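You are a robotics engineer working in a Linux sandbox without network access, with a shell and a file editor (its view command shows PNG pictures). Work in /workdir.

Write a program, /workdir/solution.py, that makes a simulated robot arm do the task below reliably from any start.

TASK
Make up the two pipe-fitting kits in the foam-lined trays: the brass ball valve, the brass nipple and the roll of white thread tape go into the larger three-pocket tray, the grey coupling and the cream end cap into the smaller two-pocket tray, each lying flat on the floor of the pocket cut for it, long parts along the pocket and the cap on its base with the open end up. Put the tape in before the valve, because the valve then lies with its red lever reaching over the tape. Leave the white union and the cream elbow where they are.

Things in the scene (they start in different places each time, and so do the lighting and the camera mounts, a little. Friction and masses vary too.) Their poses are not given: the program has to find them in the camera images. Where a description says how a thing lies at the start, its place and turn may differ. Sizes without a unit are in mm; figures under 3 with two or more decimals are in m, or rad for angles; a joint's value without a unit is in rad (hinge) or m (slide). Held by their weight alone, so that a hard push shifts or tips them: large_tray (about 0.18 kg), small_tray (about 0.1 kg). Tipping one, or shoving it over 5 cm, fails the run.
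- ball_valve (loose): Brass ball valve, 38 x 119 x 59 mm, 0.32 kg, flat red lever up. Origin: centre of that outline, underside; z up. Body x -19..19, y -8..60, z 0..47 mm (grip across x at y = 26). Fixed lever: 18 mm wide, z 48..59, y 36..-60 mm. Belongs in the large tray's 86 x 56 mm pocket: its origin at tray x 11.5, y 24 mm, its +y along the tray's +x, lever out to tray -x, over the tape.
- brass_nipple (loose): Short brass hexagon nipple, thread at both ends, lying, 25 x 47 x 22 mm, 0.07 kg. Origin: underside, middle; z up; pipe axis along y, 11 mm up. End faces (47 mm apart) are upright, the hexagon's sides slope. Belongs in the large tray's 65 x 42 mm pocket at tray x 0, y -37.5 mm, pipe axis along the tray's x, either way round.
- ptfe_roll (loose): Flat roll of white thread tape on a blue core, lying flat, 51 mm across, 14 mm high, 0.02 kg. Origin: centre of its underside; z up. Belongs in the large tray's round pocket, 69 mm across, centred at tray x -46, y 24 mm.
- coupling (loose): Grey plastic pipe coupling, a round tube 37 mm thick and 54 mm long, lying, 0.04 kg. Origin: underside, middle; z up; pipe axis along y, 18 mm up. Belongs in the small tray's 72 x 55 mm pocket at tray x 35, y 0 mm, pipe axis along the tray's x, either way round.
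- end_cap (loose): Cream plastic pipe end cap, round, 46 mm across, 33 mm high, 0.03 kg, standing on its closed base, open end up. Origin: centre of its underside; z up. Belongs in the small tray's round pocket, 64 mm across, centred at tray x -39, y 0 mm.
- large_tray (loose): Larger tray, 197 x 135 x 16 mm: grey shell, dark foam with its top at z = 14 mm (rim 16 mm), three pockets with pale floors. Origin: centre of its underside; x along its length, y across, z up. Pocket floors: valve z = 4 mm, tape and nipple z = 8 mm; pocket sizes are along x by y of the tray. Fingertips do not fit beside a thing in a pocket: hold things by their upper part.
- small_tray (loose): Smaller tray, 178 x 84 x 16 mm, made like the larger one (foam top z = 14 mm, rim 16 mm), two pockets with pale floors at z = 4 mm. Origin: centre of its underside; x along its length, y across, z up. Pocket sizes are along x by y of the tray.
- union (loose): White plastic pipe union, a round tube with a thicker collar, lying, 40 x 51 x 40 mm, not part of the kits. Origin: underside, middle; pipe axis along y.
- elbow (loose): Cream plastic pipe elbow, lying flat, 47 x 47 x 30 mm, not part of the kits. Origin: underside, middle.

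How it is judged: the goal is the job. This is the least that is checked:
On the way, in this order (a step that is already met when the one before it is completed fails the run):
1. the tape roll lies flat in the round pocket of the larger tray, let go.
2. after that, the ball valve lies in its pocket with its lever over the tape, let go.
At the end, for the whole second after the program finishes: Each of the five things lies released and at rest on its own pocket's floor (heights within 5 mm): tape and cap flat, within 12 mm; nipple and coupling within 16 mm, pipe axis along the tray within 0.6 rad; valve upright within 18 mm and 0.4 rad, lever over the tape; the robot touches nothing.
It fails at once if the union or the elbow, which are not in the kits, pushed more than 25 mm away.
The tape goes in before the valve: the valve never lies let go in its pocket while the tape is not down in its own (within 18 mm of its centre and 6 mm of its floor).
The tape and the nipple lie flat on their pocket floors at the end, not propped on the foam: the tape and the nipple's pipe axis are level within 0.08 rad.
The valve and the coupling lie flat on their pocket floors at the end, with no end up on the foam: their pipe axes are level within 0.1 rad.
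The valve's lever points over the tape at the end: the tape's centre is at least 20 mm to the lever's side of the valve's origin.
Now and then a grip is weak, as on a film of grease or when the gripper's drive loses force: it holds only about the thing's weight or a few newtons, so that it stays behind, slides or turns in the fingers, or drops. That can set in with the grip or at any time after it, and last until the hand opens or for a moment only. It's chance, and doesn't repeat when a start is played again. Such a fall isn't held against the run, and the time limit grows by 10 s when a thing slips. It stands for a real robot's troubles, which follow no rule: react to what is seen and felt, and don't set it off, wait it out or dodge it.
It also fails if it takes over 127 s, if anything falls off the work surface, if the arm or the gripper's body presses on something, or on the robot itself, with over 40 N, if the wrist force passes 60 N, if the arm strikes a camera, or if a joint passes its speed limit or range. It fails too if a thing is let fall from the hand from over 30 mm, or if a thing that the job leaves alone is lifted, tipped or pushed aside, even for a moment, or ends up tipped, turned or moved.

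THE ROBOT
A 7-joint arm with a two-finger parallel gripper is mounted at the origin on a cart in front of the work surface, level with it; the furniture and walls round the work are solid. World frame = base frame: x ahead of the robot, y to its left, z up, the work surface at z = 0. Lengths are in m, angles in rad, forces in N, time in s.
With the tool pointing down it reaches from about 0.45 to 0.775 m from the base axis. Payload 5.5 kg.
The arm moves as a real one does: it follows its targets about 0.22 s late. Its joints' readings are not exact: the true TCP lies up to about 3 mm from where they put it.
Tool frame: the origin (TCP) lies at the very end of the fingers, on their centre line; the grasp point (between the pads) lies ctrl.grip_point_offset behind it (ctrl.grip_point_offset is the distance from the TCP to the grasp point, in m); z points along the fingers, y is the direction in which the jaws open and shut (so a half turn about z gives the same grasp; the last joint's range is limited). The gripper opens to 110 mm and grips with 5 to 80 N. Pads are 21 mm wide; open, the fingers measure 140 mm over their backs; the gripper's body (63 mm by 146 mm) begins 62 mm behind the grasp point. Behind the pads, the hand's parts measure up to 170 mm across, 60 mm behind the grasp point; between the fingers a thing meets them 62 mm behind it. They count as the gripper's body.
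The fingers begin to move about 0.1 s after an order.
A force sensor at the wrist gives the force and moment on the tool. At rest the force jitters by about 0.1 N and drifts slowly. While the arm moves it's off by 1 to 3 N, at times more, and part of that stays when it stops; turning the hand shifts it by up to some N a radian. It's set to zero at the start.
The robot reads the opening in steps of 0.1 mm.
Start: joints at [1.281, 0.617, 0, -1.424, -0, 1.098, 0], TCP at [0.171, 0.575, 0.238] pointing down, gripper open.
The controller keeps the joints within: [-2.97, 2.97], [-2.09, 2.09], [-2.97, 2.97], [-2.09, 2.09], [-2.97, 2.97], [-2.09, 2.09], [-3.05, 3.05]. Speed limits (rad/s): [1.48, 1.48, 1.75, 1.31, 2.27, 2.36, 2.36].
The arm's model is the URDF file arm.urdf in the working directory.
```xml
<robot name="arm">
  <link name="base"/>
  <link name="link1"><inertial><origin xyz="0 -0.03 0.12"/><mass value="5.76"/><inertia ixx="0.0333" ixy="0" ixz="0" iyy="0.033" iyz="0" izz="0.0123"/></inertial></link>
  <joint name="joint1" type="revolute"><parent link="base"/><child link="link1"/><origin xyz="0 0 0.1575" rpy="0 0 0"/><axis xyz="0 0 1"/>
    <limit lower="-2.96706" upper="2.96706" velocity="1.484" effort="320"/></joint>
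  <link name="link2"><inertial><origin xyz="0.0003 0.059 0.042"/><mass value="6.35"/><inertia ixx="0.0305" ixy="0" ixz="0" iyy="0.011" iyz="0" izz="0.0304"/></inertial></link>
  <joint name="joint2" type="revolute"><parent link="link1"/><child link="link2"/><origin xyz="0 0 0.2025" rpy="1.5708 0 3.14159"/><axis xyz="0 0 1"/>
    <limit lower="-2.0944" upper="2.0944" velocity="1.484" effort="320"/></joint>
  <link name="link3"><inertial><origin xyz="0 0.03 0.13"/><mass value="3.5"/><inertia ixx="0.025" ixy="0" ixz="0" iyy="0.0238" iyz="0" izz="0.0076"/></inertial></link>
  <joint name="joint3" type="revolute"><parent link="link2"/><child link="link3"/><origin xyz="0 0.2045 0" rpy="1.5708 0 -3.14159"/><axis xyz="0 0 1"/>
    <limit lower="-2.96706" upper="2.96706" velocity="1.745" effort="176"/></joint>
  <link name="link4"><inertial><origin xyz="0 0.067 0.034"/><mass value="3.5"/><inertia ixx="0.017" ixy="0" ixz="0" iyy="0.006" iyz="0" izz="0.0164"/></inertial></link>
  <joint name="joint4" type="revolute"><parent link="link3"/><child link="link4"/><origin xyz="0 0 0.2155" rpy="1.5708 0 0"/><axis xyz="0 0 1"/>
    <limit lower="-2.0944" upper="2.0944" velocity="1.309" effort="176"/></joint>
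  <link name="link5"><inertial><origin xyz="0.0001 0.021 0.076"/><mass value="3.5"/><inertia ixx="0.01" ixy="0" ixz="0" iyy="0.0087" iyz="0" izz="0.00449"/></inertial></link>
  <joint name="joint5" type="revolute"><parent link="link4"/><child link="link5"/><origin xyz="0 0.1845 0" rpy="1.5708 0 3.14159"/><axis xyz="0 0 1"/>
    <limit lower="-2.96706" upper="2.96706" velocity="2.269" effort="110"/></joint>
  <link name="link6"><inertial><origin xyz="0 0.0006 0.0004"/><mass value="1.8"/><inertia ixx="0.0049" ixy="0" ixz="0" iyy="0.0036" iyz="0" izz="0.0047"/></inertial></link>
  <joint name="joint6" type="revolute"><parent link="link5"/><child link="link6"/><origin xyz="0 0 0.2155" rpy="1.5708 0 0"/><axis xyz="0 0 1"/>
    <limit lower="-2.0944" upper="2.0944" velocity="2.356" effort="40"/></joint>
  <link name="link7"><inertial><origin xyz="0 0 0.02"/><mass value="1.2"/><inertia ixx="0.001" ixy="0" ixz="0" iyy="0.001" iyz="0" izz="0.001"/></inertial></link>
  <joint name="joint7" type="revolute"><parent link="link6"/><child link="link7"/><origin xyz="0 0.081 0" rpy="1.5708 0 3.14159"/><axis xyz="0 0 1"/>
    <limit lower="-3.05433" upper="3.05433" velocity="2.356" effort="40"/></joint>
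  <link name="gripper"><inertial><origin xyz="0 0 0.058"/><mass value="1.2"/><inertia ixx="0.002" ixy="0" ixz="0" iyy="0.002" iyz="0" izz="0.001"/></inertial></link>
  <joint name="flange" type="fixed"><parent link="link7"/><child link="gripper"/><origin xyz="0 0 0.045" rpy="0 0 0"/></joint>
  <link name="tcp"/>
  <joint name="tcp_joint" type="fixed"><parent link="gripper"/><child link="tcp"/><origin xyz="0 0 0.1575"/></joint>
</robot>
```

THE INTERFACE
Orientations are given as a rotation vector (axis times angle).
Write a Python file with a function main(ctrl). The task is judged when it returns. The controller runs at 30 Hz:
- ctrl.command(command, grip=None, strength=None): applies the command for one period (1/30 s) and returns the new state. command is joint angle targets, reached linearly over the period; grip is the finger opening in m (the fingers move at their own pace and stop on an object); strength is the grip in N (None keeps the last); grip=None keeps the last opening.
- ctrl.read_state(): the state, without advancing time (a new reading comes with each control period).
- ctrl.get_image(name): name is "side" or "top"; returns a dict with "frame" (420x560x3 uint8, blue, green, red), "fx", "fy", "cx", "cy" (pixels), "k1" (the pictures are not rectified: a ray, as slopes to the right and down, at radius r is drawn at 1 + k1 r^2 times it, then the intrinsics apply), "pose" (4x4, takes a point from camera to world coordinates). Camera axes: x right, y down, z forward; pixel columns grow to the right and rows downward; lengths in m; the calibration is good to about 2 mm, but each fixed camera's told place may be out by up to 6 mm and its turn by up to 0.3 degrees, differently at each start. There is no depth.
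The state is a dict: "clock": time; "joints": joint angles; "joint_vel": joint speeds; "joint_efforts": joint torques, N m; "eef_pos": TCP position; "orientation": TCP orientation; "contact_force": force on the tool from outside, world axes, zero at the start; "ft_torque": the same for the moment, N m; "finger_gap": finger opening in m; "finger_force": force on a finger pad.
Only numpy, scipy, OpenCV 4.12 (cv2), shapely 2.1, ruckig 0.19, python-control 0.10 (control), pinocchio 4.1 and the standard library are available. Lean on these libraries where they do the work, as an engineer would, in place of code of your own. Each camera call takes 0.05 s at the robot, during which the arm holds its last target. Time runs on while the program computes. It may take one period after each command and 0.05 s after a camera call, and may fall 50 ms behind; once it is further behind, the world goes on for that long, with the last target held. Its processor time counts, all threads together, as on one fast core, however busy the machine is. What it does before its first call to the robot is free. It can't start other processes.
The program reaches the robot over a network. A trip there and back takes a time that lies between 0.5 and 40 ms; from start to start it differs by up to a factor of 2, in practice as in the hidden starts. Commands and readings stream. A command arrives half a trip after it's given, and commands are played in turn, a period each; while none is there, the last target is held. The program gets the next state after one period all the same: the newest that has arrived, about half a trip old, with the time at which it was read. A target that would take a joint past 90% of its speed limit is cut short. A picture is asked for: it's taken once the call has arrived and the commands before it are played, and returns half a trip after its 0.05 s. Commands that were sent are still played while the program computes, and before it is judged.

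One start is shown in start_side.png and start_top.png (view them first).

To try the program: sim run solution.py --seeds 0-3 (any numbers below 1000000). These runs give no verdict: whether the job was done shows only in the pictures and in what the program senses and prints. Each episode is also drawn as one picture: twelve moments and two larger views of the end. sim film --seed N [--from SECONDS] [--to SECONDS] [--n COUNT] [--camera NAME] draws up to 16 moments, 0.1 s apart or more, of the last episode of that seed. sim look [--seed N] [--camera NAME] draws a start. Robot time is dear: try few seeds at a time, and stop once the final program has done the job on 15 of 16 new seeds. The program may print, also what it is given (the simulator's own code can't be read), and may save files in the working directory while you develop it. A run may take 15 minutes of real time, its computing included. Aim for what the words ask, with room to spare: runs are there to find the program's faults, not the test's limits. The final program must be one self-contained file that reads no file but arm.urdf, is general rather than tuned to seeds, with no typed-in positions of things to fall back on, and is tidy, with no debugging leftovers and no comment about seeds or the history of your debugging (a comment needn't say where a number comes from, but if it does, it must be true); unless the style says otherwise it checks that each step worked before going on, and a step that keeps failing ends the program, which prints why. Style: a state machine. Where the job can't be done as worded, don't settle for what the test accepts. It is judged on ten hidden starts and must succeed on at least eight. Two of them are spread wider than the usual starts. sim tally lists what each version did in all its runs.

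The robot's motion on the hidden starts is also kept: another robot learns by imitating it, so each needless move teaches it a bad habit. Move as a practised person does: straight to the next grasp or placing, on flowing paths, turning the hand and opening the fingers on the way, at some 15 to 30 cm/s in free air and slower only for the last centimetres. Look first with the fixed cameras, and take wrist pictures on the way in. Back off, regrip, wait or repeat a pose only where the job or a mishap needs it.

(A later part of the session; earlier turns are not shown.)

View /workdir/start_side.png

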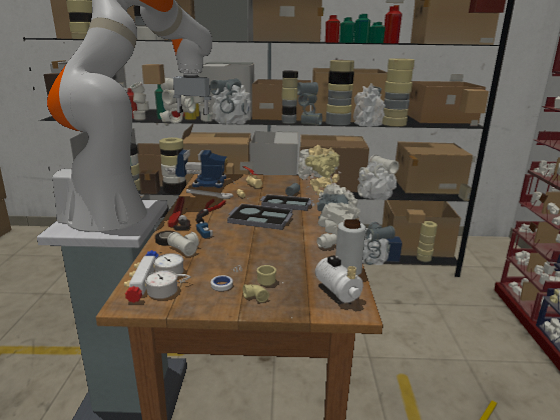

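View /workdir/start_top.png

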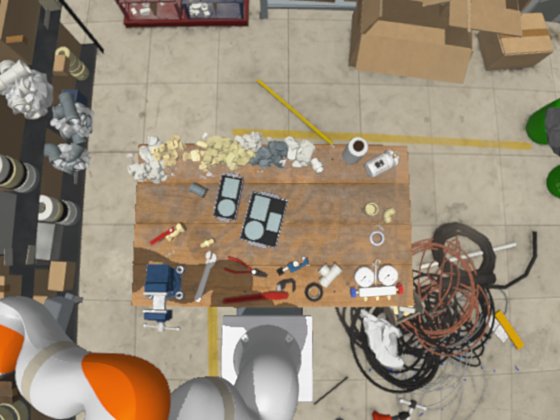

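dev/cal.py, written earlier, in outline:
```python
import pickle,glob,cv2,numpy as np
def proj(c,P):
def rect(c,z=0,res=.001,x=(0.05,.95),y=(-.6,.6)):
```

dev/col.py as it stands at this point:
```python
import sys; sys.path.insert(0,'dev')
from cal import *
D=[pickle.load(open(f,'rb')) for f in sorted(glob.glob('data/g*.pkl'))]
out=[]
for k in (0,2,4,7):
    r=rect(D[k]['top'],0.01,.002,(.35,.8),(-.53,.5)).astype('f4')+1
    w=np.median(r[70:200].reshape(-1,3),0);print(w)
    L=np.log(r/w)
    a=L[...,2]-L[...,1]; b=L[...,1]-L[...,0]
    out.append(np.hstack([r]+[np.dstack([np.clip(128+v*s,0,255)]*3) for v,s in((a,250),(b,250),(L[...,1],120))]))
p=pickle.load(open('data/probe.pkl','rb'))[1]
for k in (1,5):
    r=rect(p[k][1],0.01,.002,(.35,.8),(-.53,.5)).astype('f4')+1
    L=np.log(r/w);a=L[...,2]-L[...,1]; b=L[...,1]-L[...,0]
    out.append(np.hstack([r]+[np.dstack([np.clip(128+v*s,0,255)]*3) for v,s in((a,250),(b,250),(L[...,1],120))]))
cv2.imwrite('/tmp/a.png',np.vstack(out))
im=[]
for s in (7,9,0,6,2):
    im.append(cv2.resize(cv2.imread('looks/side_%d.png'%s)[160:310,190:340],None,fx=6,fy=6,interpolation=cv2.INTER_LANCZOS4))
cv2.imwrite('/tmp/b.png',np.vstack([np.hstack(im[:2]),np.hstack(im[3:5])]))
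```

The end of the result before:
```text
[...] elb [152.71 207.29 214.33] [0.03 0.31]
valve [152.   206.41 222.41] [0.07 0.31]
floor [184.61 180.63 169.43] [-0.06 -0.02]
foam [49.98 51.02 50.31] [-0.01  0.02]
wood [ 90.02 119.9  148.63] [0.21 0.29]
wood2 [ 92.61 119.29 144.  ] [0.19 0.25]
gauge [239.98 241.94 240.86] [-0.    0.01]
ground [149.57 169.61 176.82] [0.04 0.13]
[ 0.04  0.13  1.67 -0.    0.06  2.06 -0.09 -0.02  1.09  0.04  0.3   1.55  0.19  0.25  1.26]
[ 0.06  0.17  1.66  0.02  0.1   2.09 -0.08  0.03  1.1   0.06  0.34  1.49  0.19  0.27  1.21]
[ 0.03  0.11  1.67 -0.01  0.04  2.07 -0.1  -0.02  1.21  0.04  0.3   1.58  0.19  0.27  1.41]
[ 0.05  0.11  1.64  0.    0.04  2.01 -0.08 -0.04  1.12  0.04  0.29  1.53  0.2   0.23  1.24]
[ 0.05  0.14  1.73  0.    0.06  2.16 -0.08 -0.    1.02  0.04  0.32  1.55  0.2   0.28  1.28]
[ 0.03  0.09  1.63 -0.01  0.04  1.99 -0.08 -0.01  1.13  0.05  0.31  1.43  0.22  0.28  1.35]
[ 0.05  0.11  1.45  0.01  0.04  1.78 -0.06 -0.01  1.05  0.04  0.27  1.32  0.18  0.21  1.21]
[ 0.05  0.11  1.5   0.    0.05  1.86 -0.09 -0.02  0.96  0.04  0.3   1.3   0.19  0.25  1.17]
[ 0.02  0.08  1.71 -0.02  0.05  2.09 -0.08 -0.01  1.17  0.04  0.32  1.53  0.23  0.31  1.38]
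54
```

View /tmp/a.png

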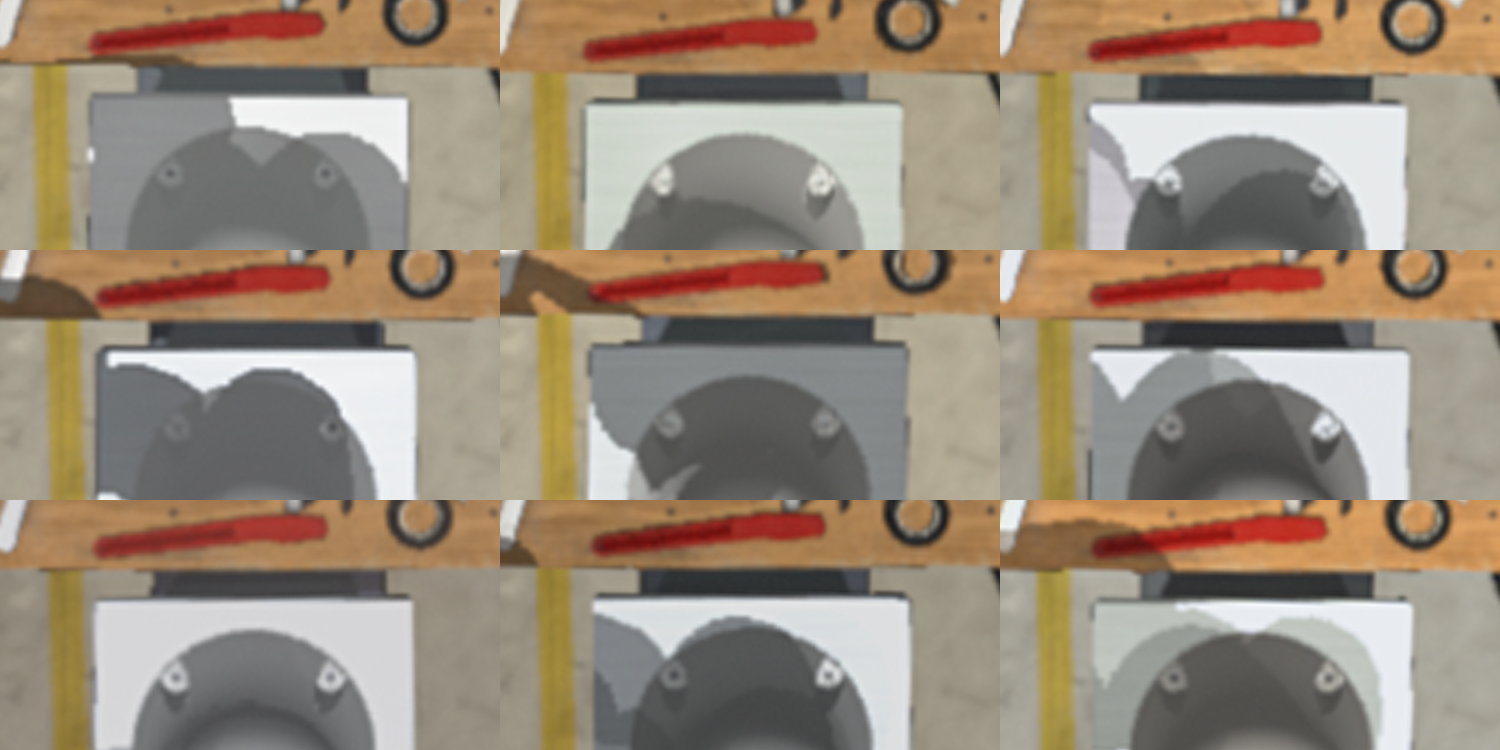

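```bash
cd /workdir; cat > dev/p1.py <<'E'
"""Make up the two pipe-fitting kits.

The top camera is first trued on the outline of the bench.  Trays and parts are then found
by fitting simple solid models to colour maps of its picture.  A state machine (class Job)
moves the parts one by one, feels the grip all the way, checks each pocket, and looks again
after a mishap.  Lengths are in m and angles in rad unless marked as mm.
"""
from dataclasses import dataclass, field, replace
from enum import Enum, auto
from itertools import product

import cv2
import numpy as np
import pinocchio as pin
import shapely
from ruckig import InputParameter, Ruckig, Trajectory
from scipy.ndimage import gaussian_filter1d, map_coordinates
from scipy.optimize import least_squares
from scipy.spatial.transform import Rotation

cv2.setNumThreads(1)

MM = 1e-3
DT = 1 / 30
BENCH_X, BENCH_Y = (0.180, 0.780), (-0.527, 0.488)   # outline of the bench top
FOAM_TOP, RIM_TOP = 14 * MM, 16 * MM


def wrap(angle, period=2 * np.pi):
    return (angle + period / 2) % period - period / 2


def spin(yaw):
    c, s = np.cos(yaw), np.sin(yaw)
    return np.array([[c, -s, 0], [s, c, 0], [0, 0, 1]])


def ramp(value, zero, one):
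    return np.clip((value - zero) / (one - zero), 0, 1)


# ---------------------------------------------------------------- models (given in mm)

def block(x, y, z):
    return np.array(list(product(x, y, z)), float) * MM


def drum(diameter, z, centre=(0, 0)):
    """Corner points of an upright cylinder."""
    turn = np.linspace(0, 2 * np.pi, 20, endpoint=False)
    ring = diameter / 2 * np.c_[np.cos(turn), np.sin(turn)] + centre
    return np.array([[*point, height] for height in z for point in ring]) * MM


def pipe(diameter, y, axis_height):
    """Corner points of a cylinder that lies along y."""
    return drum(diameter, y, (0, axis_height))[:, [0, 2, 1]]


@dataclass(frozen=True)
class Grip:
    yaw: float          # of the hand against the part; at 0 the jaws shut along the part's y
    width: float
    height: float       # of the fingertips over the part's underside
    along: float = 0    # place on the part's y axis
    cost: float = 0


@dataclass(frozen=True, eq=False)
class Model:
    name: str
    solids: list                # (colour, corner points) of convex pieces
    holes: list = ()            # (mouth, floor) of openings that show another colour
    period: float = 2 * np.pi   # the smallest turn that leaves it the same; 0 if round
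    grips: list = ()
    strength: float = 25

    @property
    def points(self):
        return np.vstack([points for _, points in self.solids])


@dataclass(frozen=True)
class Pocket:
    tray: Model
    origin: tuple       # where the part's origin belongs, in the tray's frame
    play: tuple         # how far off, along and across the tray, a part still lies on the floor


ANY_WAY = np.arange(0, np.pi, np.pi / 12)
ACROSS = np.pi / 2

TAPE = Model("tape", [("white", drum(51, (0, 14)))], [(drum(33, [14]), drum(33, [0]))], 0,
             [Grip(yaw, 51 * MM, 7 * MM) for yaw in ANY_WAY])
CAP = Model("end cap", [("yellow", drum(46, (0, 33)))], (), 0,
            [Grip(yaw, 46 * MM, 15 * MM) for yaw in ANY_WAY])
COUPLING = Model("coupling", [("grey", pipe(37, (-27, 27), 18.5))], (), np.pi,
                 [Grip(ACROSS, 37 * MM, 12 * MM), Grip(0, 54 * MM, 13 * MM, cost=1.5)])
NIPPLE = Model("nipple", [("yellow", pipe(20, (-23.5, 23.5), 11)), ("yellow", pipe(24, (-5, 5), 11))],
               (), np.pi, [Grip(0, 47 * MM, 8 * MM), Grip(ACROSS, 25 * MM, 6.5 * MM, cost=3)], 30)
VALVE = Model("valve", [("yellow", pipe(31, (-8, 60), 17)), ("yellow", pipe(36, (49, 60), 17)),
                        ("yellow", pipe(36, (-8, 3), 17)), ("yellow", drum(18, (30, 47), (0, 26))),
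                        ("red", block((-9, 9), (8, 36), (48, 51))),
                        ("red", np.vstack([block((-9, 9), [8], (48, 51)), block((-9, 9), [-8], (56, 59))])),
                        ("red", block((-9, 9), (-60, -8), (56, 59)))],
              grips=[Grip(ACROSS, 38 * MM, 12 * MM, along=26 * MM)], strength=60)
UNION = Model("union", [("white", pipe(32, (-25.5, 25.5), 20)), ("white", pipe(40, (-8, 8), 20))], (), np.pi)
ELBOW = Model("elbow", [("yellow", pipe(28, (-8, 23.5), 15) + [-8.5 * MM, 0, 0]),
                        ("yellow", pipe(28, (-8, 23.5), 15)[:, [1, 0, 2]] + [0, -8.5 * MM, 0]),
                        ("yellow", drum(26, (8, 22), (-7, -7)))])
LARGE_TRAY = Model("large tray", [("dark", block((-88, 88), (-65, 65), [14]))],
                   [(drum(69, [14], (-46, 24)), drum(69, [8], (-46, 24))),
                    (block((-5.5, 80.5), (-4, 52), [14]), block((-5.5, 80.5), (-4, 52), [4])),
                    (block((-32.5, 32.5), (-58.5, -16.5), [14]), block((-32.5, 32.5), (-58.5, -16.5), [8]))])
SMALL_TRAY = Model("small tray", [("dark", block((-78.5, 78.5), (-39.5, 39.5), [14]))],
                   [(drum(64, [14], (-39, 0)), drum(64, [4], (-39, 0))),
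                    (block((-1, 71), (-27.5, 27.5), [14]), block((-1, 71), (-27.5, 27.5), [4]))])
TRAY_SIZE = {LARGE_TRAY: (197 * MM, 135 * MM), SMALL_TRAY: (178 * MM, 84 * MM)}
POCKETS = {
    TAPE: Pocket(LARGE_TRAY, (-46 * MM, 24 * MM, 8 * MM), (8 * MM, 8 * MM)),
    NIPPLE: Pocket(LARGE_TRAY, (0, -37.5 * MM, 8 * MM), (8 * MM, 9 * MM)),
    CAP: Pocket(SMALL_TRAY, (-39 * MM, 0, 4 * MM), (8 * MM, 8 * MM)),
    COUPLING: Pocket(SMALL_TRAY, (35 * MM, 0, 4 * MM), (9 * MM, 13 * MM)),
    VALVE: Pocket(LARGE_TRAY, (11.5 * MM, 24 * MM, 4 * MM), (8 * MM, 9 * MM)),
}


@dataclass(frozen=True, eq=False)
class Thing:
    """A model at a place in the world."""
    model: Model
    position: np.ndarray
    yaw: float
    match: float = 1    # how well the picture bears it out, 0..1

    def to_world(self, points):
        return np.asarray(points) @ spin(self.yaw).T + self.position

    @property
    def top(self):
        return RIM_TOP if self.model in TRAY_SIZE else self.to_world(self.model.points)[:, 2].max()

    @property
    def outline(self):
        if self.model in TRAY_SIZE:
            points = block((-500, 500), (-500, 500), [0]) * [*TRAY_SIZE[self.model], 0]
        else:
            points = self.model.points
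        return shapely.multipoints(self.to_world(points)[:, :2]).convex_hull


# ---------------------------------------------------------------- vision

class Camera:
    def __init__(self, shot):
        self.focal = np.array([shot["fx"], shot["fy"]])
        self.centre = np.array([shot["cx"], shot["cy"]])
        self.k1 = shot["k1"]
        self.rotation, self.position = shot["pose"][:3, :3], shot["pose"][:3, 3]

    def project(self, points):
        local = (points - self.position) @ self.rotation
        slope = local[..., :2] / local[..., 2:]
        return slope * (1 + self.k1 * (slope ** 2).sum(-1, keepdims=True)) * self.focal + self.centre

    def true_on_bench(self, frame):
        """Correct the told pose so that the bench's edges fall where the picture shows them."""
        corners = np.array([[BENCH_X[i], BENCH_Y[j], 0] for i, j in ((0, 0), (1, 0), (1, 1), (0, 1))])
        edge, outward = [], []
        for start, end in zip(corners, np.roll(corners, -1, axis=0)):
            length = np.linalg.norm(end - start)
            along = np.arange(0.02, length - 0.02, 0.008)
            edge.append(start + np.outer(along / length, end - start))
            outward.append(np.tile(np.cross((end - start) / length, [0, 0, 1]), (len(along), 1)))
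        edge, outward = np.vstack(edge), np.vstack(outward)

        offsets = np.arange(-28, 28.1, 0.5) * MM
        pixels = self.project(edge[:, None] + offsets[:, None] * outward[:, None])
        green, red = (map_coordinates(frame[..., c].astype(float), pixels.T[::-1], order=1).T for c in (1, 2))
        step = 16 + gaussian_filter1d(red - green, 5, order=1)[:, 16:-16].argmin(axis=1)
        rows, redness = np.arange(len(edge)), np.log((red + 1) / (green + 1))
        inside, outside = redness[rows, step - 14], redness[rows, step + 14]
        clear = (inside > 0.14) & (inside < 0.4) & (outside < inside - 0.1)
        edge, seen = edge[clear], pixels[rows, step][clear]
        normal = self.project(edge + outward[clear] * MM) - self.project(edge)
        normal /= (normal ** 2).sum(axis=1, keepdims=True)

        told_rotation, told_position = self.rotation, self.position

        def misfit_mm(change):
            self.position = told_position + change[:3] * 4 * MM
            self.rotation = Rotation.from_rotvec(change[3:] * 0.003).as_matrix() @ told_rotation
            return np.r_[((self.project(edge) - seen) * normal).sum(axis=1), change]

        change = least_squares(misfit_mm, np.zeros(6), loss="soft_l1").x
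        change = least_squares(misfit_mm, change, loss="cauchy", f_scale=1.5).x
        return np.count_nonzero(np.abs(misfit_mm(change)) < 2.5) > 80


CELL = 3 * MM   # of the plan view, whose rows run along x and columns along y
PLAN_X, PLAN_Y = np.arange(*BENCH_X, CELL), np.arange(*BENCH_Y, CELL)
PLAN = np.stack(np.meshgrid(PLAN_X, PLAN_Y, indexing="ij"), axis=-1)


def plan_view(camera, image, height):
    pixels = camera.project(np.dstack([PLAN, np.full(PLAN.shape[:2], height)])).astype(np.float32)
    return cv2.remap(image, pixels, None, cv2.INTER_LINEAR)


def hues(frame):
    """Redness, yellowness (both blind to shadows) and brightness, as logarithms."""
    blue, green, red = cv2.split(np.log(frame.astype(np.float32) + 1))
    return np.dstack([red - green, green - blue, green])


def colour_maps(hue):
    """For each colour of the models, how surely each pixel has it.  Brightness 0 is the bench's."""
    red, yellow, light = cv2.split(hue)
    plain = ramp(red, 0.13, 0.05)
    blue = ramp(yellow, -0.06, -0.14)
    return {
        "red": ramp(red, 0.35, 1.1),
        "yellow": ramp(yellow - 1.5 * red, 0.04, 0.17) * ramp(yellow, 0.06, 0.14),
        "white": np.maximum(plain * ramp(yellow, 0.17, 0.08) * ramp(red, -0.07, -0.04)
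                            * ramp(light, 0.0, 0.3), blue),
        "grey": ramp(red, 0.08, -0.05) * ramp(yellow, 0.16, 0.08) * (1 - blue)
                * ramp(light, 0.45, 0.25) * ramp(light, -0.9, -0.65),
        "dark": ramp(red, 0.17, 0.1) * ramp(np.exp(light), 0.95, 0.5),
    }


def draw(thing, project, eye, shape, zoom=1):
    """One mask per colour of the thing as seen from `eye`; `project` takes points to pixels."""
    def hull(points):
        pixels = (project(thing.to_world(points)) + 0.5) * zoom - 0.5
        return cv2.convexHull(pixels.astype(np.float32))

    def fill(polygon, value):
        cv2.fillConvexPoly(labels, np.round(polygon * 16).astype(np.int32), value, shift=4)

    colours = sorted({colour for colour, _ in thing.model.solids})
    labels = np.zeros((shape[0] * zoom, shape[1] * zoom), np.uint8)
    for colour, points in thing.model.solids:
        fill(hull(points), colours.index(colour) + 1)
    for mouth, floor in thing.model.holes:
        area, seen = cv2.intersectConvexConvex(hull(mouth), hull(floor))
        if area > 0:
            fill(seen, 0)
    return {colour: cv2.resize((labels == i + 1).astype(np.float32), shape[::-1], interpolation=cv2.INTER_AREA)
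            for i, colour in enumerate(colours)}


class View:
    """One picture, as colour maps in which things are searched."""

    def __init__(self, camera, maps):
        self.camera, self.maps = camera, maps
        self.shape = maps["red"].shape

    def cover(self, thing, grow=1):
        """The pixels that the thing takes up."""
        solid = replace(thing, model=replace(thing.model, holes=()))
        mask = sum(draw(solid, self.camera.project, self.camera.position, self.shape).values())
        return cv2.dilate(mask, np.ones((2 * grow + 1,) * 2, np.uint8)) > 0

    def erase(self, pixels):
        for colour_map in self.maps.values():
            colour_map[pixels] = 0

    def fit(self, guess):
        """Shift and turn a guess until its drawing matches the picture."""
        pixels = self.camera.project(guess.to_world(guess.model.points))
        low = np.maximum(pixels.min(axis=0).astype(int) - 6, 0)
        high = np.minimum(pixels.max(axis=0).astype(int) + 8, self.shape[::-1])
        seen = {colour: image[low[1]:high[1], low[0]:high[0]] for colour, image in self.maps.items()}
        size = np.abs(guess.model.points[:, :2]).max()

        def moved(change):
            return replace(guess, position=guess.position + [*change[:2], 0], yaw=guess.yaw + change[2] / size)

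        def drawn(change):
            masks = draw(moved(change), lambda points: self.camera.project(points) - low,
                         self.camera.position, tuple(high - low)[::-1], zoom=4)
            return np.stack([cv2.GaussianBlur(mask, (0, 0), 0.7) for mask in masks.values()])

        target = np.stack([seen[colour] for colour in sorted({c for c, _ in guess.model.solids})])
        change, nudges = np.zeros(3), np.eye(3)[:3 if guess.model.period else 2] * MM
        for _ in range(8):
            slopes = np.stack([(drawn(change + n) - drawn(change - n)).ravel() / 2 for n in nudges], axis=1)
            step = np.linalg.lstsq(slopes, (target - drawn(change)).ravel(), rcond=None)[0]
            change += np.clip(1.2 * step, -4, 4) @ nudges
            if np.abs(step).max() < 0.15:
                break
        masks = drawn(change)
        near = cv2.dilate((masks.sum(axis=0) > 0.5).astype(np.uint8), np.ones((7, 7), np.uint8))
        match = np.minimum(masks, target).sum() / (np.maximum(masks, target) * near).sum()
        return replace(moved(change), match=float(match))

    def search(self, model, allowed, count=3):
        """The best fits of a model whose origin lies in the allowed cells of the plan view."""
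        reach = int(np.linalg.norm(model.points[:, :2], axis=1).max() / CELL) + 4
        height = {colour: points[:, 2].mean() for colour, points in model.solids}
        plans = {colour: plan_view(self.camera, self.maps[colour], z) for colour, z in height.items()}
        yaws = np.arange(0, model.period or 0.1, np.pi / 12)
        scores = np.zeros((len(yaws), *allowed.shape), np.float32)
        for score, yaw in zip(scores, yaws):
            masks = draw(Thing(model, np.zeros(3), yaw), lambda points: points[:, 1::-1] / CELL + reach,
                         None, (2 * reach + 1,) * 2, zoom=2)
            for colour, mask in masks.items():
                around = cv2.dilate(mask, np.ones((7, 7), np.uint8)) - mask
                kernel = mask / mask.sum() - 0.8 * around / around.sum()
                score += cv2.filter2D(plans[colour], -1, kernel, borderType=cv2.BORDER_CONSTANT)
        best = np.where(allowed, scores.max(axis=0), -1)
        fits = []
        for _ in range(count):
            cell = np.unravel_index(best.argmax(), best.shape)
            fits.append(self.fit(Thing(model, np.r_[PLAN[cell], 0], yaws[scores[:, cell[0], cell[1]].argmax()])))
            best[np.linalg.norm(PLAN - PLAN[cell], axis=-1) < 0.025] = -1
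        return sorted(fits, key=lambda thing: -thing.match)
E
cat > dev/mkset.py <<'E'
import sys; sys.path.insert(0,'dev')
from cal import *
import p1, os
D=[pickle.load(open(f,'rb'))['top'] for f in sorted(glob.glob('data/g*.pkl'))]
for d in D:
    c=p1.Camera(d);p=c.project(np.array([.55,0,0]));ok=c.true_on_bench(d['frame']);print(ok,(c.project(np.array([.55,0,0]))-p)*3.6,(c.position-d['pose'][:3,3])*1e3)
c=p1.Camera(D[0]);c.true_on_bench(D[0]['frame'])
sift=cv2.SIFT_create(contrastThreshold=.02)
m=np.zeros((420,560),'u1');m[130:310,135:420]=1
k0,d0=sift.detectAndCompute(D[0]['frame'],m)
K=np.array([[D[0]['fx'],0,D[0]['cx']],[0,D[0]['fx'],D[0]['cy']],[0,0,1]]);dist=np.array([D[0]['k1'],0,0,0])
u=cv2.undistortPoints(np.array([k.pt for k in k0])[:,None],K,dist)[:,0];r=np.c_[u,np.ones(len(u))]@c.rotation.T
P=c.position+r*((.015-c.position[2])/r[:,2:])
out={}
for s in range(200):
    if not os.path.exists(f'looks/top_{s}.png'): continue
    f=cv2.imread(f'looks/top_{s}.png');k,d=sift.detectAndCompute(f,None)
    g=[a for a,b in cv2.BFMatcher().knnMatch(d0,d,k=2) if a.distance<.7*b.distance]
    ok,rv,tv,inl=cv2.solvePnPRansac(P[[a.queryIdx for a in g]],np.array([k[a.trainIdx].pt for a in g]),K,dist,reprojectionError=2)
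    R=cv2.Rodrigues(rv)[0];T=np.eye(4);T[:3,:3]=R.T;T[:3,3]=-R.T@tv[:,0]
    out[s]=dict(D[0],frame=f,pose=T) if s>8 else D[s]
pickle.dump(out,open('set.pkl','wb'));print(len(out))
E
python3 dev/mkset.py
cat > dev/t1.py <<'E'
import sys,pickle,time; sys.path.insert(0,'dev')
from p1 import *
S=pickle.load(open('set.pkl','rb'));tiles=[];M=[];POS=[]
for s,d in S.items():
    t=time.process_time()
    c=Camera(d);ok=c.true_on_bench(d['frame']);h=hues(d['frame'])
    pl=plan_view(c,h,0).reshape(-1,3);light=np.median(pl[:,2]);w=pl[(pl[:,2]>light+.35)&(pl[:,2]<5.5)&(abs(pl[:,0])<.07)&(abs(pl[:,1])<.16)]
    h-=np.float32([*(np.median(w[:,:2],0)-[0,.03]),light])
    v=View(c,colour_maps(h));r=np.linalg.norm(PLAN,axis=-1);al=(r>.42)&(r<.8)&(PLAN[...,0]>.36)&(PLAN[...,0]<.74)
    img=cv2.resize(d['frame'],None,fx=3,fy=3,interpolation=cv2.INTER_CUBIC);row=[];pos=[]
    for m in (LARGE_TRAY,SMALL_TRAY,VALVE,TAPE,CAP,COUPLING,ELBOW,NIPPLE,UNION):
        f=v.search(m,al);b=f[0];v.erase(v.cover(b,2 if m in TRAY_SIZE else 1))
        o=[x.match for x in f[1:] if np.linalg.norm(x.position-b.position)>.02]+[0]
        row+=[b.match,o[0]];pos.append([*b.position[:2],wrap(b.yaw)])
        for k,mm in draw(b,c.project,None,(420,560),3).items() if 0 else draw(b,lambda p:(c.project(p)+.5)*3-.5,None,(1260,1680)).items():
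            cv2.drawContours(img,cv2.findContours((mm>0).astype('u1'),cv2.RETR_LIST,cv2.CHAIN_APPROX_NONE)[0],-1,(0,255,0),1)
        cv2.putText(img,m.name[:3],tuple((c.project(b.position)*3+[15,-15]).astype(int).tolist()),0,.5,(255,0,255))
    cv2.putText(img,str(s),(380,440),0,1,(0,0,255),2)
    tiles.append(img[410:820,360:1300]);M.append(row);POS.append(pos)
    row=np.array(row)
    if not ok or (row[::2]-row[1::2]).min()<.15: print(s,ok,row.round(2),round(time.process_time()-t,2))
M=np.array(M);print(M.min(0).round(2));print(np.median(M,0).round(2));print(M.max(0).round(2));POS=np.array(POS);print(POS.min(0).round(2),POS.max(0).round(2))
pickle.dump(tiles,open('/tmp/tiles.pkl','wb'))
cv2.imwrite('/tmp/a.png',np.vstack([np.hstack(tiles[i:i+2]) for i in range(0,8,2)]))
E
python3 dev/t1.py
```

View /tmp/a.png

```text
True [ 1.91 -5.06] [-16.08   9.99  -2.59]
True [-3.35  2.9 ] [-7.36 21.26  1.99]
True [0.58 4.78] [-4.88  7.45  4.57]
True [ 6.6  -1.67] [-13.03   6.93  -3.1 ]
True [ 1.09 -6.37] [-9.64 18.71 -4.23]
True [2.36 0.06] [-7.47 11.73  2.91]
True [ 5.19 -1.87] [-2.59 18.64 -3.1 ]
True [ 1.63 -3.2 ] [-2.73  9.75 -0.44]
True [ 4.07 -0.56] [-5.73 12.81 -3.1 ]
95
0 True [0.79 0.53 0.71 0.4  0.69 0.32 0.68 0.4  0.88 0.68 0.81 0.65 0.84 0.65
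 0.82 0.5  0.77 0.63] 5.07
1 True [0.83 0.53 0.74 0.43 0.7  0.25 0.66 0.41 0.89 0.67 0.78 0.64 0.82 0.65
 0.81 0.5  0.76 0.61] 3.95
2 True [0.8  0.53 0.72 0.39 0.66 0.36 0.48 0.41 0.86 0.59 0.77 0.61 0.78 0.65
 0.78 0.5  0.76 0.62] 3.95
3 True [0.77 0.51 0.66 0.36 0.55 0.29 0.66 0.37 0.88 0.67 0.76 0.64 0.82 0.65
 0.79 0.49 0.77 0.61] 4.41
4 True [0.81 0.52 0.74 0.41 0.59 0.37 0.66 0.35 0.88 0.74 0.73 0.64 0.84 0.57
 0.83 0.5  0.77 0.68] 4.09
5 True [0.82 0.53 0.75 0.5  0.55 0.37 0.59 0.41 0.87 0.6  0.71 0.51 0.8  0.65
 0.71 0.53 0.67 0.59] 3.77
6 True [0.78 0.54 0.68 0.37 0.69 0.27 0.63 0.42 0.87 0.73 0.74 0.52 0.83 0.56
 0.68 0.5  0.73 0.6 ] 3.79
7 True [0.82 0.52 0.72 0.39 0.62 0.26 0.63 0.42 0.87 0.71 0.77 0.64 0.82 0.64
 0.81 0.53 0.72 0.61] 3.93
8 True [0.79 0.51 0.72 0.4  0.6  0.22 0.64 0.4  0.86 0.68 0.67 0.53 0.81 0.62
 0.69 0.54 0.62 0.61] 4.45
9 True [0.79 0.52 0.69 0.41 0.71 0.28 0.67 0.42 0.85 0.65 0.79 0.64 0.82 0.63
 0.74 0.5  0.69 0.61] 3.92
10 True [0.8  0.52 0.7  0.38 0.59 0.18 0.69 0.39 0.88 0.59 0.63 0.61 0.82 0.58
 0.74 0.48 0.8  0.6 ] 3.84
11 True [0.84 0.54 0.77 0.45 0.59 0.31 0.66 0.36 0.88 0.67 0.72 0.65 0.82 0.62
 0.78 0.49 0.75 0.49] 4.21
12 True [0.79 0.52 0.71 0.38 0.62 0.3  0.67 0.41 0.87 0.71 0.71 0.65 0.83 0.58
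 0.83 0.49 0.75 0.61] 4.11
14 True [0.8  0.51 0.71 0.39 0.66 0.31 0.69 0.39 0.88 0.71 0.78 0.64 0.84 0.59
 0.76 0.49 0.78 0.61] 3.76
15 True [0.81 0.52 0.69 0.38 0.63 0.3  0.64 0.42 0.88 0.65 0.73 0.53 0.83 0.62
 0.77 0.5  0.7  0.58] 3.76
16 True [0.82 0.52 0.72 0.4  0.59 0.   0.64 0.42 0.87 0.66 0.78 0.64 0.82 0.63
 0.75 0.5  0.73 0.6 ] 3.85
17 True [0.78 0.5  0.69 0.38 0.57 0.33 0.7  0.42 0.87 0.68 0.71 0.51 0.81 0.61
 0.68 0.51 0.74 0.61] 4.16
18 True [0.8  0.52 0.72 0.41 0.57 0.27 0.64 0.39 0.87 0.63 0.75 0.64 0.81 0.59
 0.78 0.47 0.74 0.61] 4.23
19 True [0.81 0.52 0.69 0.38 0.65 0.29 0.62 0.39 0.86 0.57 0.78 0.63 0.7  0.65
 0.79 0.52 0.77 0.63] 4.27
20 True [0.8  0.52 0.73 0.45 0.62 0.19 0.7  0.38 0.79 0.62 0.64 0.61 0.82 0.61
 0.8  0.48 0.81 0.56] 3.96
22 True [0.79 0.51 0.7  0.38 0.64 0.31 0.66 0.41 0.86 0.55 0.75 0.53 0.65 0.53
 0.74 0.45 0.73 0.61] 3.94
23 True [0.83 0.52 0.74 0.42 0.58 0.31 0.68 0.45 0.88 0.69 0.83 0.59 0.83 0.64
 0.72 0.52 0.82 0.74] 3.7
24 True [0.79 0.49 0.73 0.41 0.61 0.34 0.6  0.41 0.88 0.66 0.74 0.6  0.8  0.63
 0.65 0.51 0.7  0.59] 3.61
25 True [0.82 0.57 0.74 0.42 0.58 0.23 0.69 0.35 0.69 0.55 0.73 0.54 0.64 0.53
 0.79 0.44 0.79 0.6 ] 4.42
26 True [0.8  0.52 0.71 0.39 0.65 0.29 0.67 0.38 0.87 0.63 0.76 0.62 0.82 0.64
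 0.8  0.5  0.78 0.63] 5.64
27 True [0.81 0.52 0.72 0.39 0.57 0.26 0.65 0.41 0.89 0.7  0.75 0.66 0.83 0.65
 0.78 0.51 0.75 0.58] 5.4
28 True [0.77 0.5  0.71 0.39 0.7  0.29 0.67 0.41 0.88 0.71 0.81 0.7  0.83 0.66
 0.78 0.5  0.75 0.6 ] 5.81
29 True [0.81 0.55 0.73 0.4  0.58 0.23 0.65 0.38 0.87 0.7  0.75 0.63 0.83 0.65
 0.77 0.49 0.77 0.61] 5.44
30 True [0.81 0.53 0.73 0.41 0.61 0.28 0.69 0.42 0.88 0.61 0.76 0.65 0.83 0.64
 0.77 0.48 0.6  0.53] 5.51
31 True [0.79 0.52 0.71 0.4  0.62 0.32 0.65 0.43 0.87 0.54 0.77 0.64 0.6  0.53
 0.72 0.43 0.7  0.56] 5.46
32 True [0.8  0.53 0.69 0.39 0.7  0.22 0.65 0.41 0.88 0.71 0.78 0.71 0.83 0.64
 0.71 0.51 0.73 0.6 ] 5.16
33 True [0.82 0.54 0.73 0.42 0.56 0.41 0.72 0.41 0.85 0.67 0.82 0.71 0.84 0.6
 0.79 0.47 0.56 0.52] 5.64
34 True [0.79 0.52 0.69 0.38 0.6  0.3  0.68 0.42 0.86 0.68 0.61 0.53 0.8  0.63
 0.65 0.49 0.74 0.6 ] 5.0
35 True [0.76 0.5  0.64 0.36 0.59 0.28 0.64 0.38 0.71 0.56 0.74 0.5  0.66 0.53
 0.78 0.46 0.78 0.64] 4.75
36 True [0.8  0.51 0.69 0.38 0.59 0.33 0.71 0.41 0.87 0.55 0.71 0.52 0.58 0.54
 0.71 0.4  0.74 0.62] 5.18
37 True [0.79 0.52 0.71 0.37 0.61 0.   0.68 0.39 0.87 0.54 0.76 0.65 0.65 0.54
 0.83 0.54 0.78 0.63] 5.39
38 True [0.8  0.52 0.68 0.39 0.7  0.34 0.65 0.41 0.87 0.7  0.78 0.53 0.83 0.55
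 0.83 0.51 0.73 0.62] 4.83
39 True [0.79 0.52 0.72 0.4  0.68 0.2  0.68 0.39 0.87 0.61 0.78 0.59 0.81 0.64
 0.79 0.5  0.72 0.62] 4.64
40 True [0.81 0.52 0.67 0.39 0.64 0.33 0.67 0.38 0.88 0.68 0.79 0.6  0.83 0.62
 0.78 0.51 0.78 0.63] 4.58
42 True [0.77 0.5  0.67 0.35 0.68 0.21 0.62 0.42 0.87 0.62 0.77 0.53 0.83 0.56
 0.8  0.51 0.77 0.62] 4.9
43 True [0.79 0.53 0.7  0.37 0.65 0.32 0.71 0.39 0.8  0.72 0.71 0.51 0.83 0.6
 0.76 0.46 0.69 0.62] 5.99
44 True [0.81 0.52 0.76 0.44 0.66 0.23 0.68 0.39 0.87 0.65 0.78 0.63 0.84 0.65
 0.8  0.5  0.77 0.63] 5.18
45 True [0.82 0.55 0.74 0.41 0.57 0.3  0.62 0.36 0.88 0.63 0.78 0.66 0.82 0.62
 0.76 0.49 0.8  0.51] 4.83
46 True [0.82 0.54 0.72 0.39 0.65 0.31 0.67 0.39 0.87 0.7  0.78 0.62 0.84 0.64
 0.74 0.5  0.72 0.61] 4.29
47 True [0.79 0.52 0.68 0.37 0.63 0.2  0.66 0.38 0.87 0.67 0.75 0.68 0.82 0.58
 0.81 0.51 0.77 0.62] 4.19
48 True [0.78 0.55 0.71 0.4  0.6  0.22 0.69 0.42 0.88 0.65 0.76 0.57 0.82 0.59
 0.8  0.49 0.74 0.6 ] 4.11
49 True [0.8  0.51 0.72 0.41 0.5  0.23 0.67 0.39 0.86 0.72 0.79 0.59 0.84 0.59
 0.79 0.52 0.74 0.63] 3.82
50 True [0.76 0.5  0.72 0.42 0.6  0.27 0.67 0.39 0.61 0.59 0.82 0.62 0.67 0.61
 0.47 0.46 0.77 0.68] 4.39
51 True [0.81 0.52 0.71 0.39 0.63 0.   0.69 0.39 0.86 0.64 0.77 0.54 0.82 0.6
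 0.79 0.48 0.75 0.64] 5.63
52 True [0.85 0.53 0.77 0.45 0.65 0.32 0.7  0.49 0.88 0.67 0.58 0.55 0.84 0.62
 0.82 0.46 0.83 0.69] 5.05
53 True [0.81 0.52 0.71 0.38 0.59 0.29 0.65 0.39 0.88 0.72 0.78 0.65 0.84 0.63
 0.8  0.5  0.78 0.61] 4.3
54 True [0.8  0.52 0.67 0.42 0.27 0.22 0.65 0.41 0.62 0.54 0.68 0.5  0.64 0.56
 0.76 0.46 0.73 0.62] 4.14
55 True [0.81 0.53 0.68 0.4  0.65 0.38 0.66 0.42 0.87 0.69 0.8  0.64 0.82 0.63
 0.79 0.53 0.73 0.59] 4.21
56 True [0.83 0.53 0.74 0.44 0.65 0.2  0.63 0.38 0.88 0.63 0.81 0.66 0.81 0.65
 0.77 0.49 0.75 0.64] 4.31
57 True [0.79 0.51 0.7  0.38 0.68 0.3  0.63 0.38 0.86 0.68 0.79 0.7  0.83 0.62
 0.82 0.49 0.79 0.61] 4.32
59 True [0.79 0.51 0.67 0.39 0.65 0.29 0.63 0.4  0.87 0.7  0.78 0.67 0.84 0.65
 0.75 0.5  0.73 0.62] 4.18
60 True [0.82 0.52 0.71 0.4  0.64 0.19 0.68 0.37 0.61 0.53 0.79 0.55 0.56 0.54
 0.78 0.4  0.79 0.68] 3.79
61 True [0.81 0.52 0.71 0.4  0.52 0.41 0.69 0.4  0.87 0.55 0.77 0.69 0.6  0.54
 0.72 0.43 0.75 0.62] 4.05
62 True [0.8  0.51 0.7  0.39 0.67 0.29 0.67 0.4  0.86 0.59 0.78 0.64 0.82 0.64
 0.75 0.47 0.75 0.62] 3.79
63 True [0.78 0.53 0.68 0.38 0.56 0.31 0.67 0.42 0.88 0.57 0.62 0.53 0.64 0.56
 0.77 0.57 0.74 0.6 ] 3.83
64 True [0.8  0.51 0.7  0.39 0.59 0.32 0.63 0.41 0.87 0.72 0.75 0.63 0.84 0.62
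 0.71 0.48 0.73 0.61] 4.69
65 True [0.79 0.52 0.72 0.41 0.68 0.26 0.5  0.4  0.89 0.65 0.79 0.66 0.82 0.65
 0.83 0.5  0.8  0.57] 5.62
66 True [0.82 0.52 0.72 0.42 0.61 0.35 0.67 0.38 0.86 0.63 0.75 0.51 0.81 0.63
 0.8  0.46 0.63 0.51] 4.62
67 True [0.83 0.53 0.73 0.4  0.29 0.23 0.7  0.39 0.64 0.52 0.72 0.55 0.55 0.53
 0.77 0.4  0.74 0.63] 4.2
68 True [0.82 0.61 0.75 0.43 0.57 0.22 0.71 0.41 0.88 0.68 0.77 0.53 0.84 0.61
 0.78 0.5  0.6  0.54] 3.96
70 True [0.85 0.57 0.78 0.47 0.63 0.19 0.65 0.41 0.71 0.56 0.75 0.67 0.63 0.54
 0.8  0.45 0.76 0.69] 3.83
71 True [0.63 0.41 0.48 0.26 0.55 0.27 0.65 0.4  0.88 0.62 0.69 0.5  0.82 0.57
 0.63 0.53 0.74 0.61] 3.75
72 True [0.79 0.52 0.68 0.39 0.6  0.41 0.7  0.4  0.88 0.65 0.73 0.58 0.81 0.61
 0.77 0.52 0.79 0.62] 4.07
73 True [0.82 0.53 0.74 0.41 0.71 0.31 0.65 0.36 0.88 0.72 0.8  0.66 0.82 0.59
 0.8  0.48 0.73 0.63] 4.04
74 True [0.82 0.54 0.72 0.4  0.67 0.27 0.68 0.39 0.89 0.7  0.78 0.65 0.82 0.6
 0.82 0.48 0.76 0.59] 4.02
77 True [0.81 0.52 0.73 0.4  0.36 0.28 0.69 0.4  0.87 0.71 0.78 0.61 0.83 0.64
 0.81 0.48 0.73 0.58] 4.29
78 True [0.8  0.52 0.72 0.4  0.34 0.31 0.68 0.38 0.87 0.67 0.8  0.73 0.83 0.65
 0.75 0.51 0.6  0.58] 3.96
80 True [0.81 0.52 0.69 0.37 0.68 0.23 0.63 0.39 0.88 0.68 0.78 0.67 0.84 0.63
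 0.82 0.51 0.8  0.63] 4.23
82 True [0.81 0.52 0.67 0.41 0.63 0.32 0.64 0.4  0.87 0.65 0.77 0.69 0.83 0.63
 0.72 0.5  0.61 0.56] 4.67
83 True [0.76 0.55 0.71 0.39 0.65 0.25 0.64 0.42 0.86 0.62 0.74 0.51 0.84 0.65
 0.79 0.52 0.74 0.62] 4.3
85 True [0.81 0.52 0.7  0.4  0.56 0.29 0.67 0.42 0.88 0.65 0.76 0.54 0.82 0.6
 0.77 0.48 0.75 0.61] 4.96
86 True [0.78 0.52 0.7  0.4  0.57 0.22 0.69 0.4  0.71 0.57 0.74 0.55 0.57 0.53
 0.66 0.49 0.77 0.62] 3.93
87 True [0.83 0.53 0.72 0.42 0.54 0.29 0.7  0.4  0.87 0.72 0.79 0.62 0.84 0.57
 0.78 0.5  0.65 0.63] 4.16
88 True [0.79 0.51 0.68 0.41 0.64 0.32 0.67 0.4  0.88 0.65 0.8  0.66 0.84 0.63
 0.79 0.49 0.75 0.62] 4.64
89 True [0.84 0.53 0.73 0.42 0.7  0.41 0.66 0.38 0.87 0.64 0.8  0.7  0.82 0.66
 0.83 0.51 0.8  0.62] 5.04
90 True [0.77 0.5  0.73 0.41 0.55 0.27 0.6  0.41 0.89 0.62 0.66 0.59 0.83 0.64
 0.79 0.47 0.8  0.68] 4.25
91 True [0.83 0.53 0.76 0.41 0.65 0.22 0.67 0.38 0.87 0.67 0.74 0.65 0.83 0.64
 0.8  0.49 0.7  0.62] 4.34
92 True [0.8  0.51 0.71 0.39 0.67 0.27 0.64 0.38 0.84 0.7  0.78 0.55 0.81 0.59
 0.77 0.49 0.72 0.64] 4.63
93 True [0.79 0.51 0.72 0.4  0.6  0.37 0.64 0.39 0.86 0.71 0.72 0.51 0.83 0.64
 0.75 0.49 0.76 0.63] 4.79
94 True [0.82 0.52 0.67 0.43 0.57 0.32 0.68 0.38 0.87 0.66 0.76 0.68 0.81 0.64
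 0.81 0.51 0.8  0.64] 4.36
[0.53 0.3  0.48 0.26 0.27 0.   0.48 0.35 0.61 0.52 0.58 0.5  0.55 0.53
 0.47 0.4  0.56 0.49]
[0.8  0.52 0.71 0.4  0.61 0.29 0.67 0.4  0.87 0.66 0.77 0.62 0.82 0.62
 0.78 0.5  0.75 0.61]
[0.85 0.61 0.78 0.5  0.71 0.41 0.72 0.49 0.89 0.74 0.83 0.73 0.84 0.66
 0.83 0.57 0.83 0.74]
[[ 0.45 -0.22 -0.25]
 [ 0.44 -0.21 -0.25]
 [ 0.38 -0.48 -3.14]
 [ 0.37 -0.46  0.  ]
 [ 0.35 -0.48  0.  ]
 [ 0.37 -0.45 -0.07]
 [ 0.39 -0.46 -3.07]
 [ 0.36 -0.47 -0.14]
 [ 0.37 -0.45 -0.08]] [[0.6  0.23 0.25]
 [0.6  0.22 0.25]
 [0.69 0.43 3.11]
 [0.69 0.44 0.  ]
 [0.67 0.43 0.  ]
 [0.73 0.45 3.  ]
 [0.73 0.44 3.09]
 [0.73 0.45 2.98]
 [0.72 0.45 3.  ]]
```

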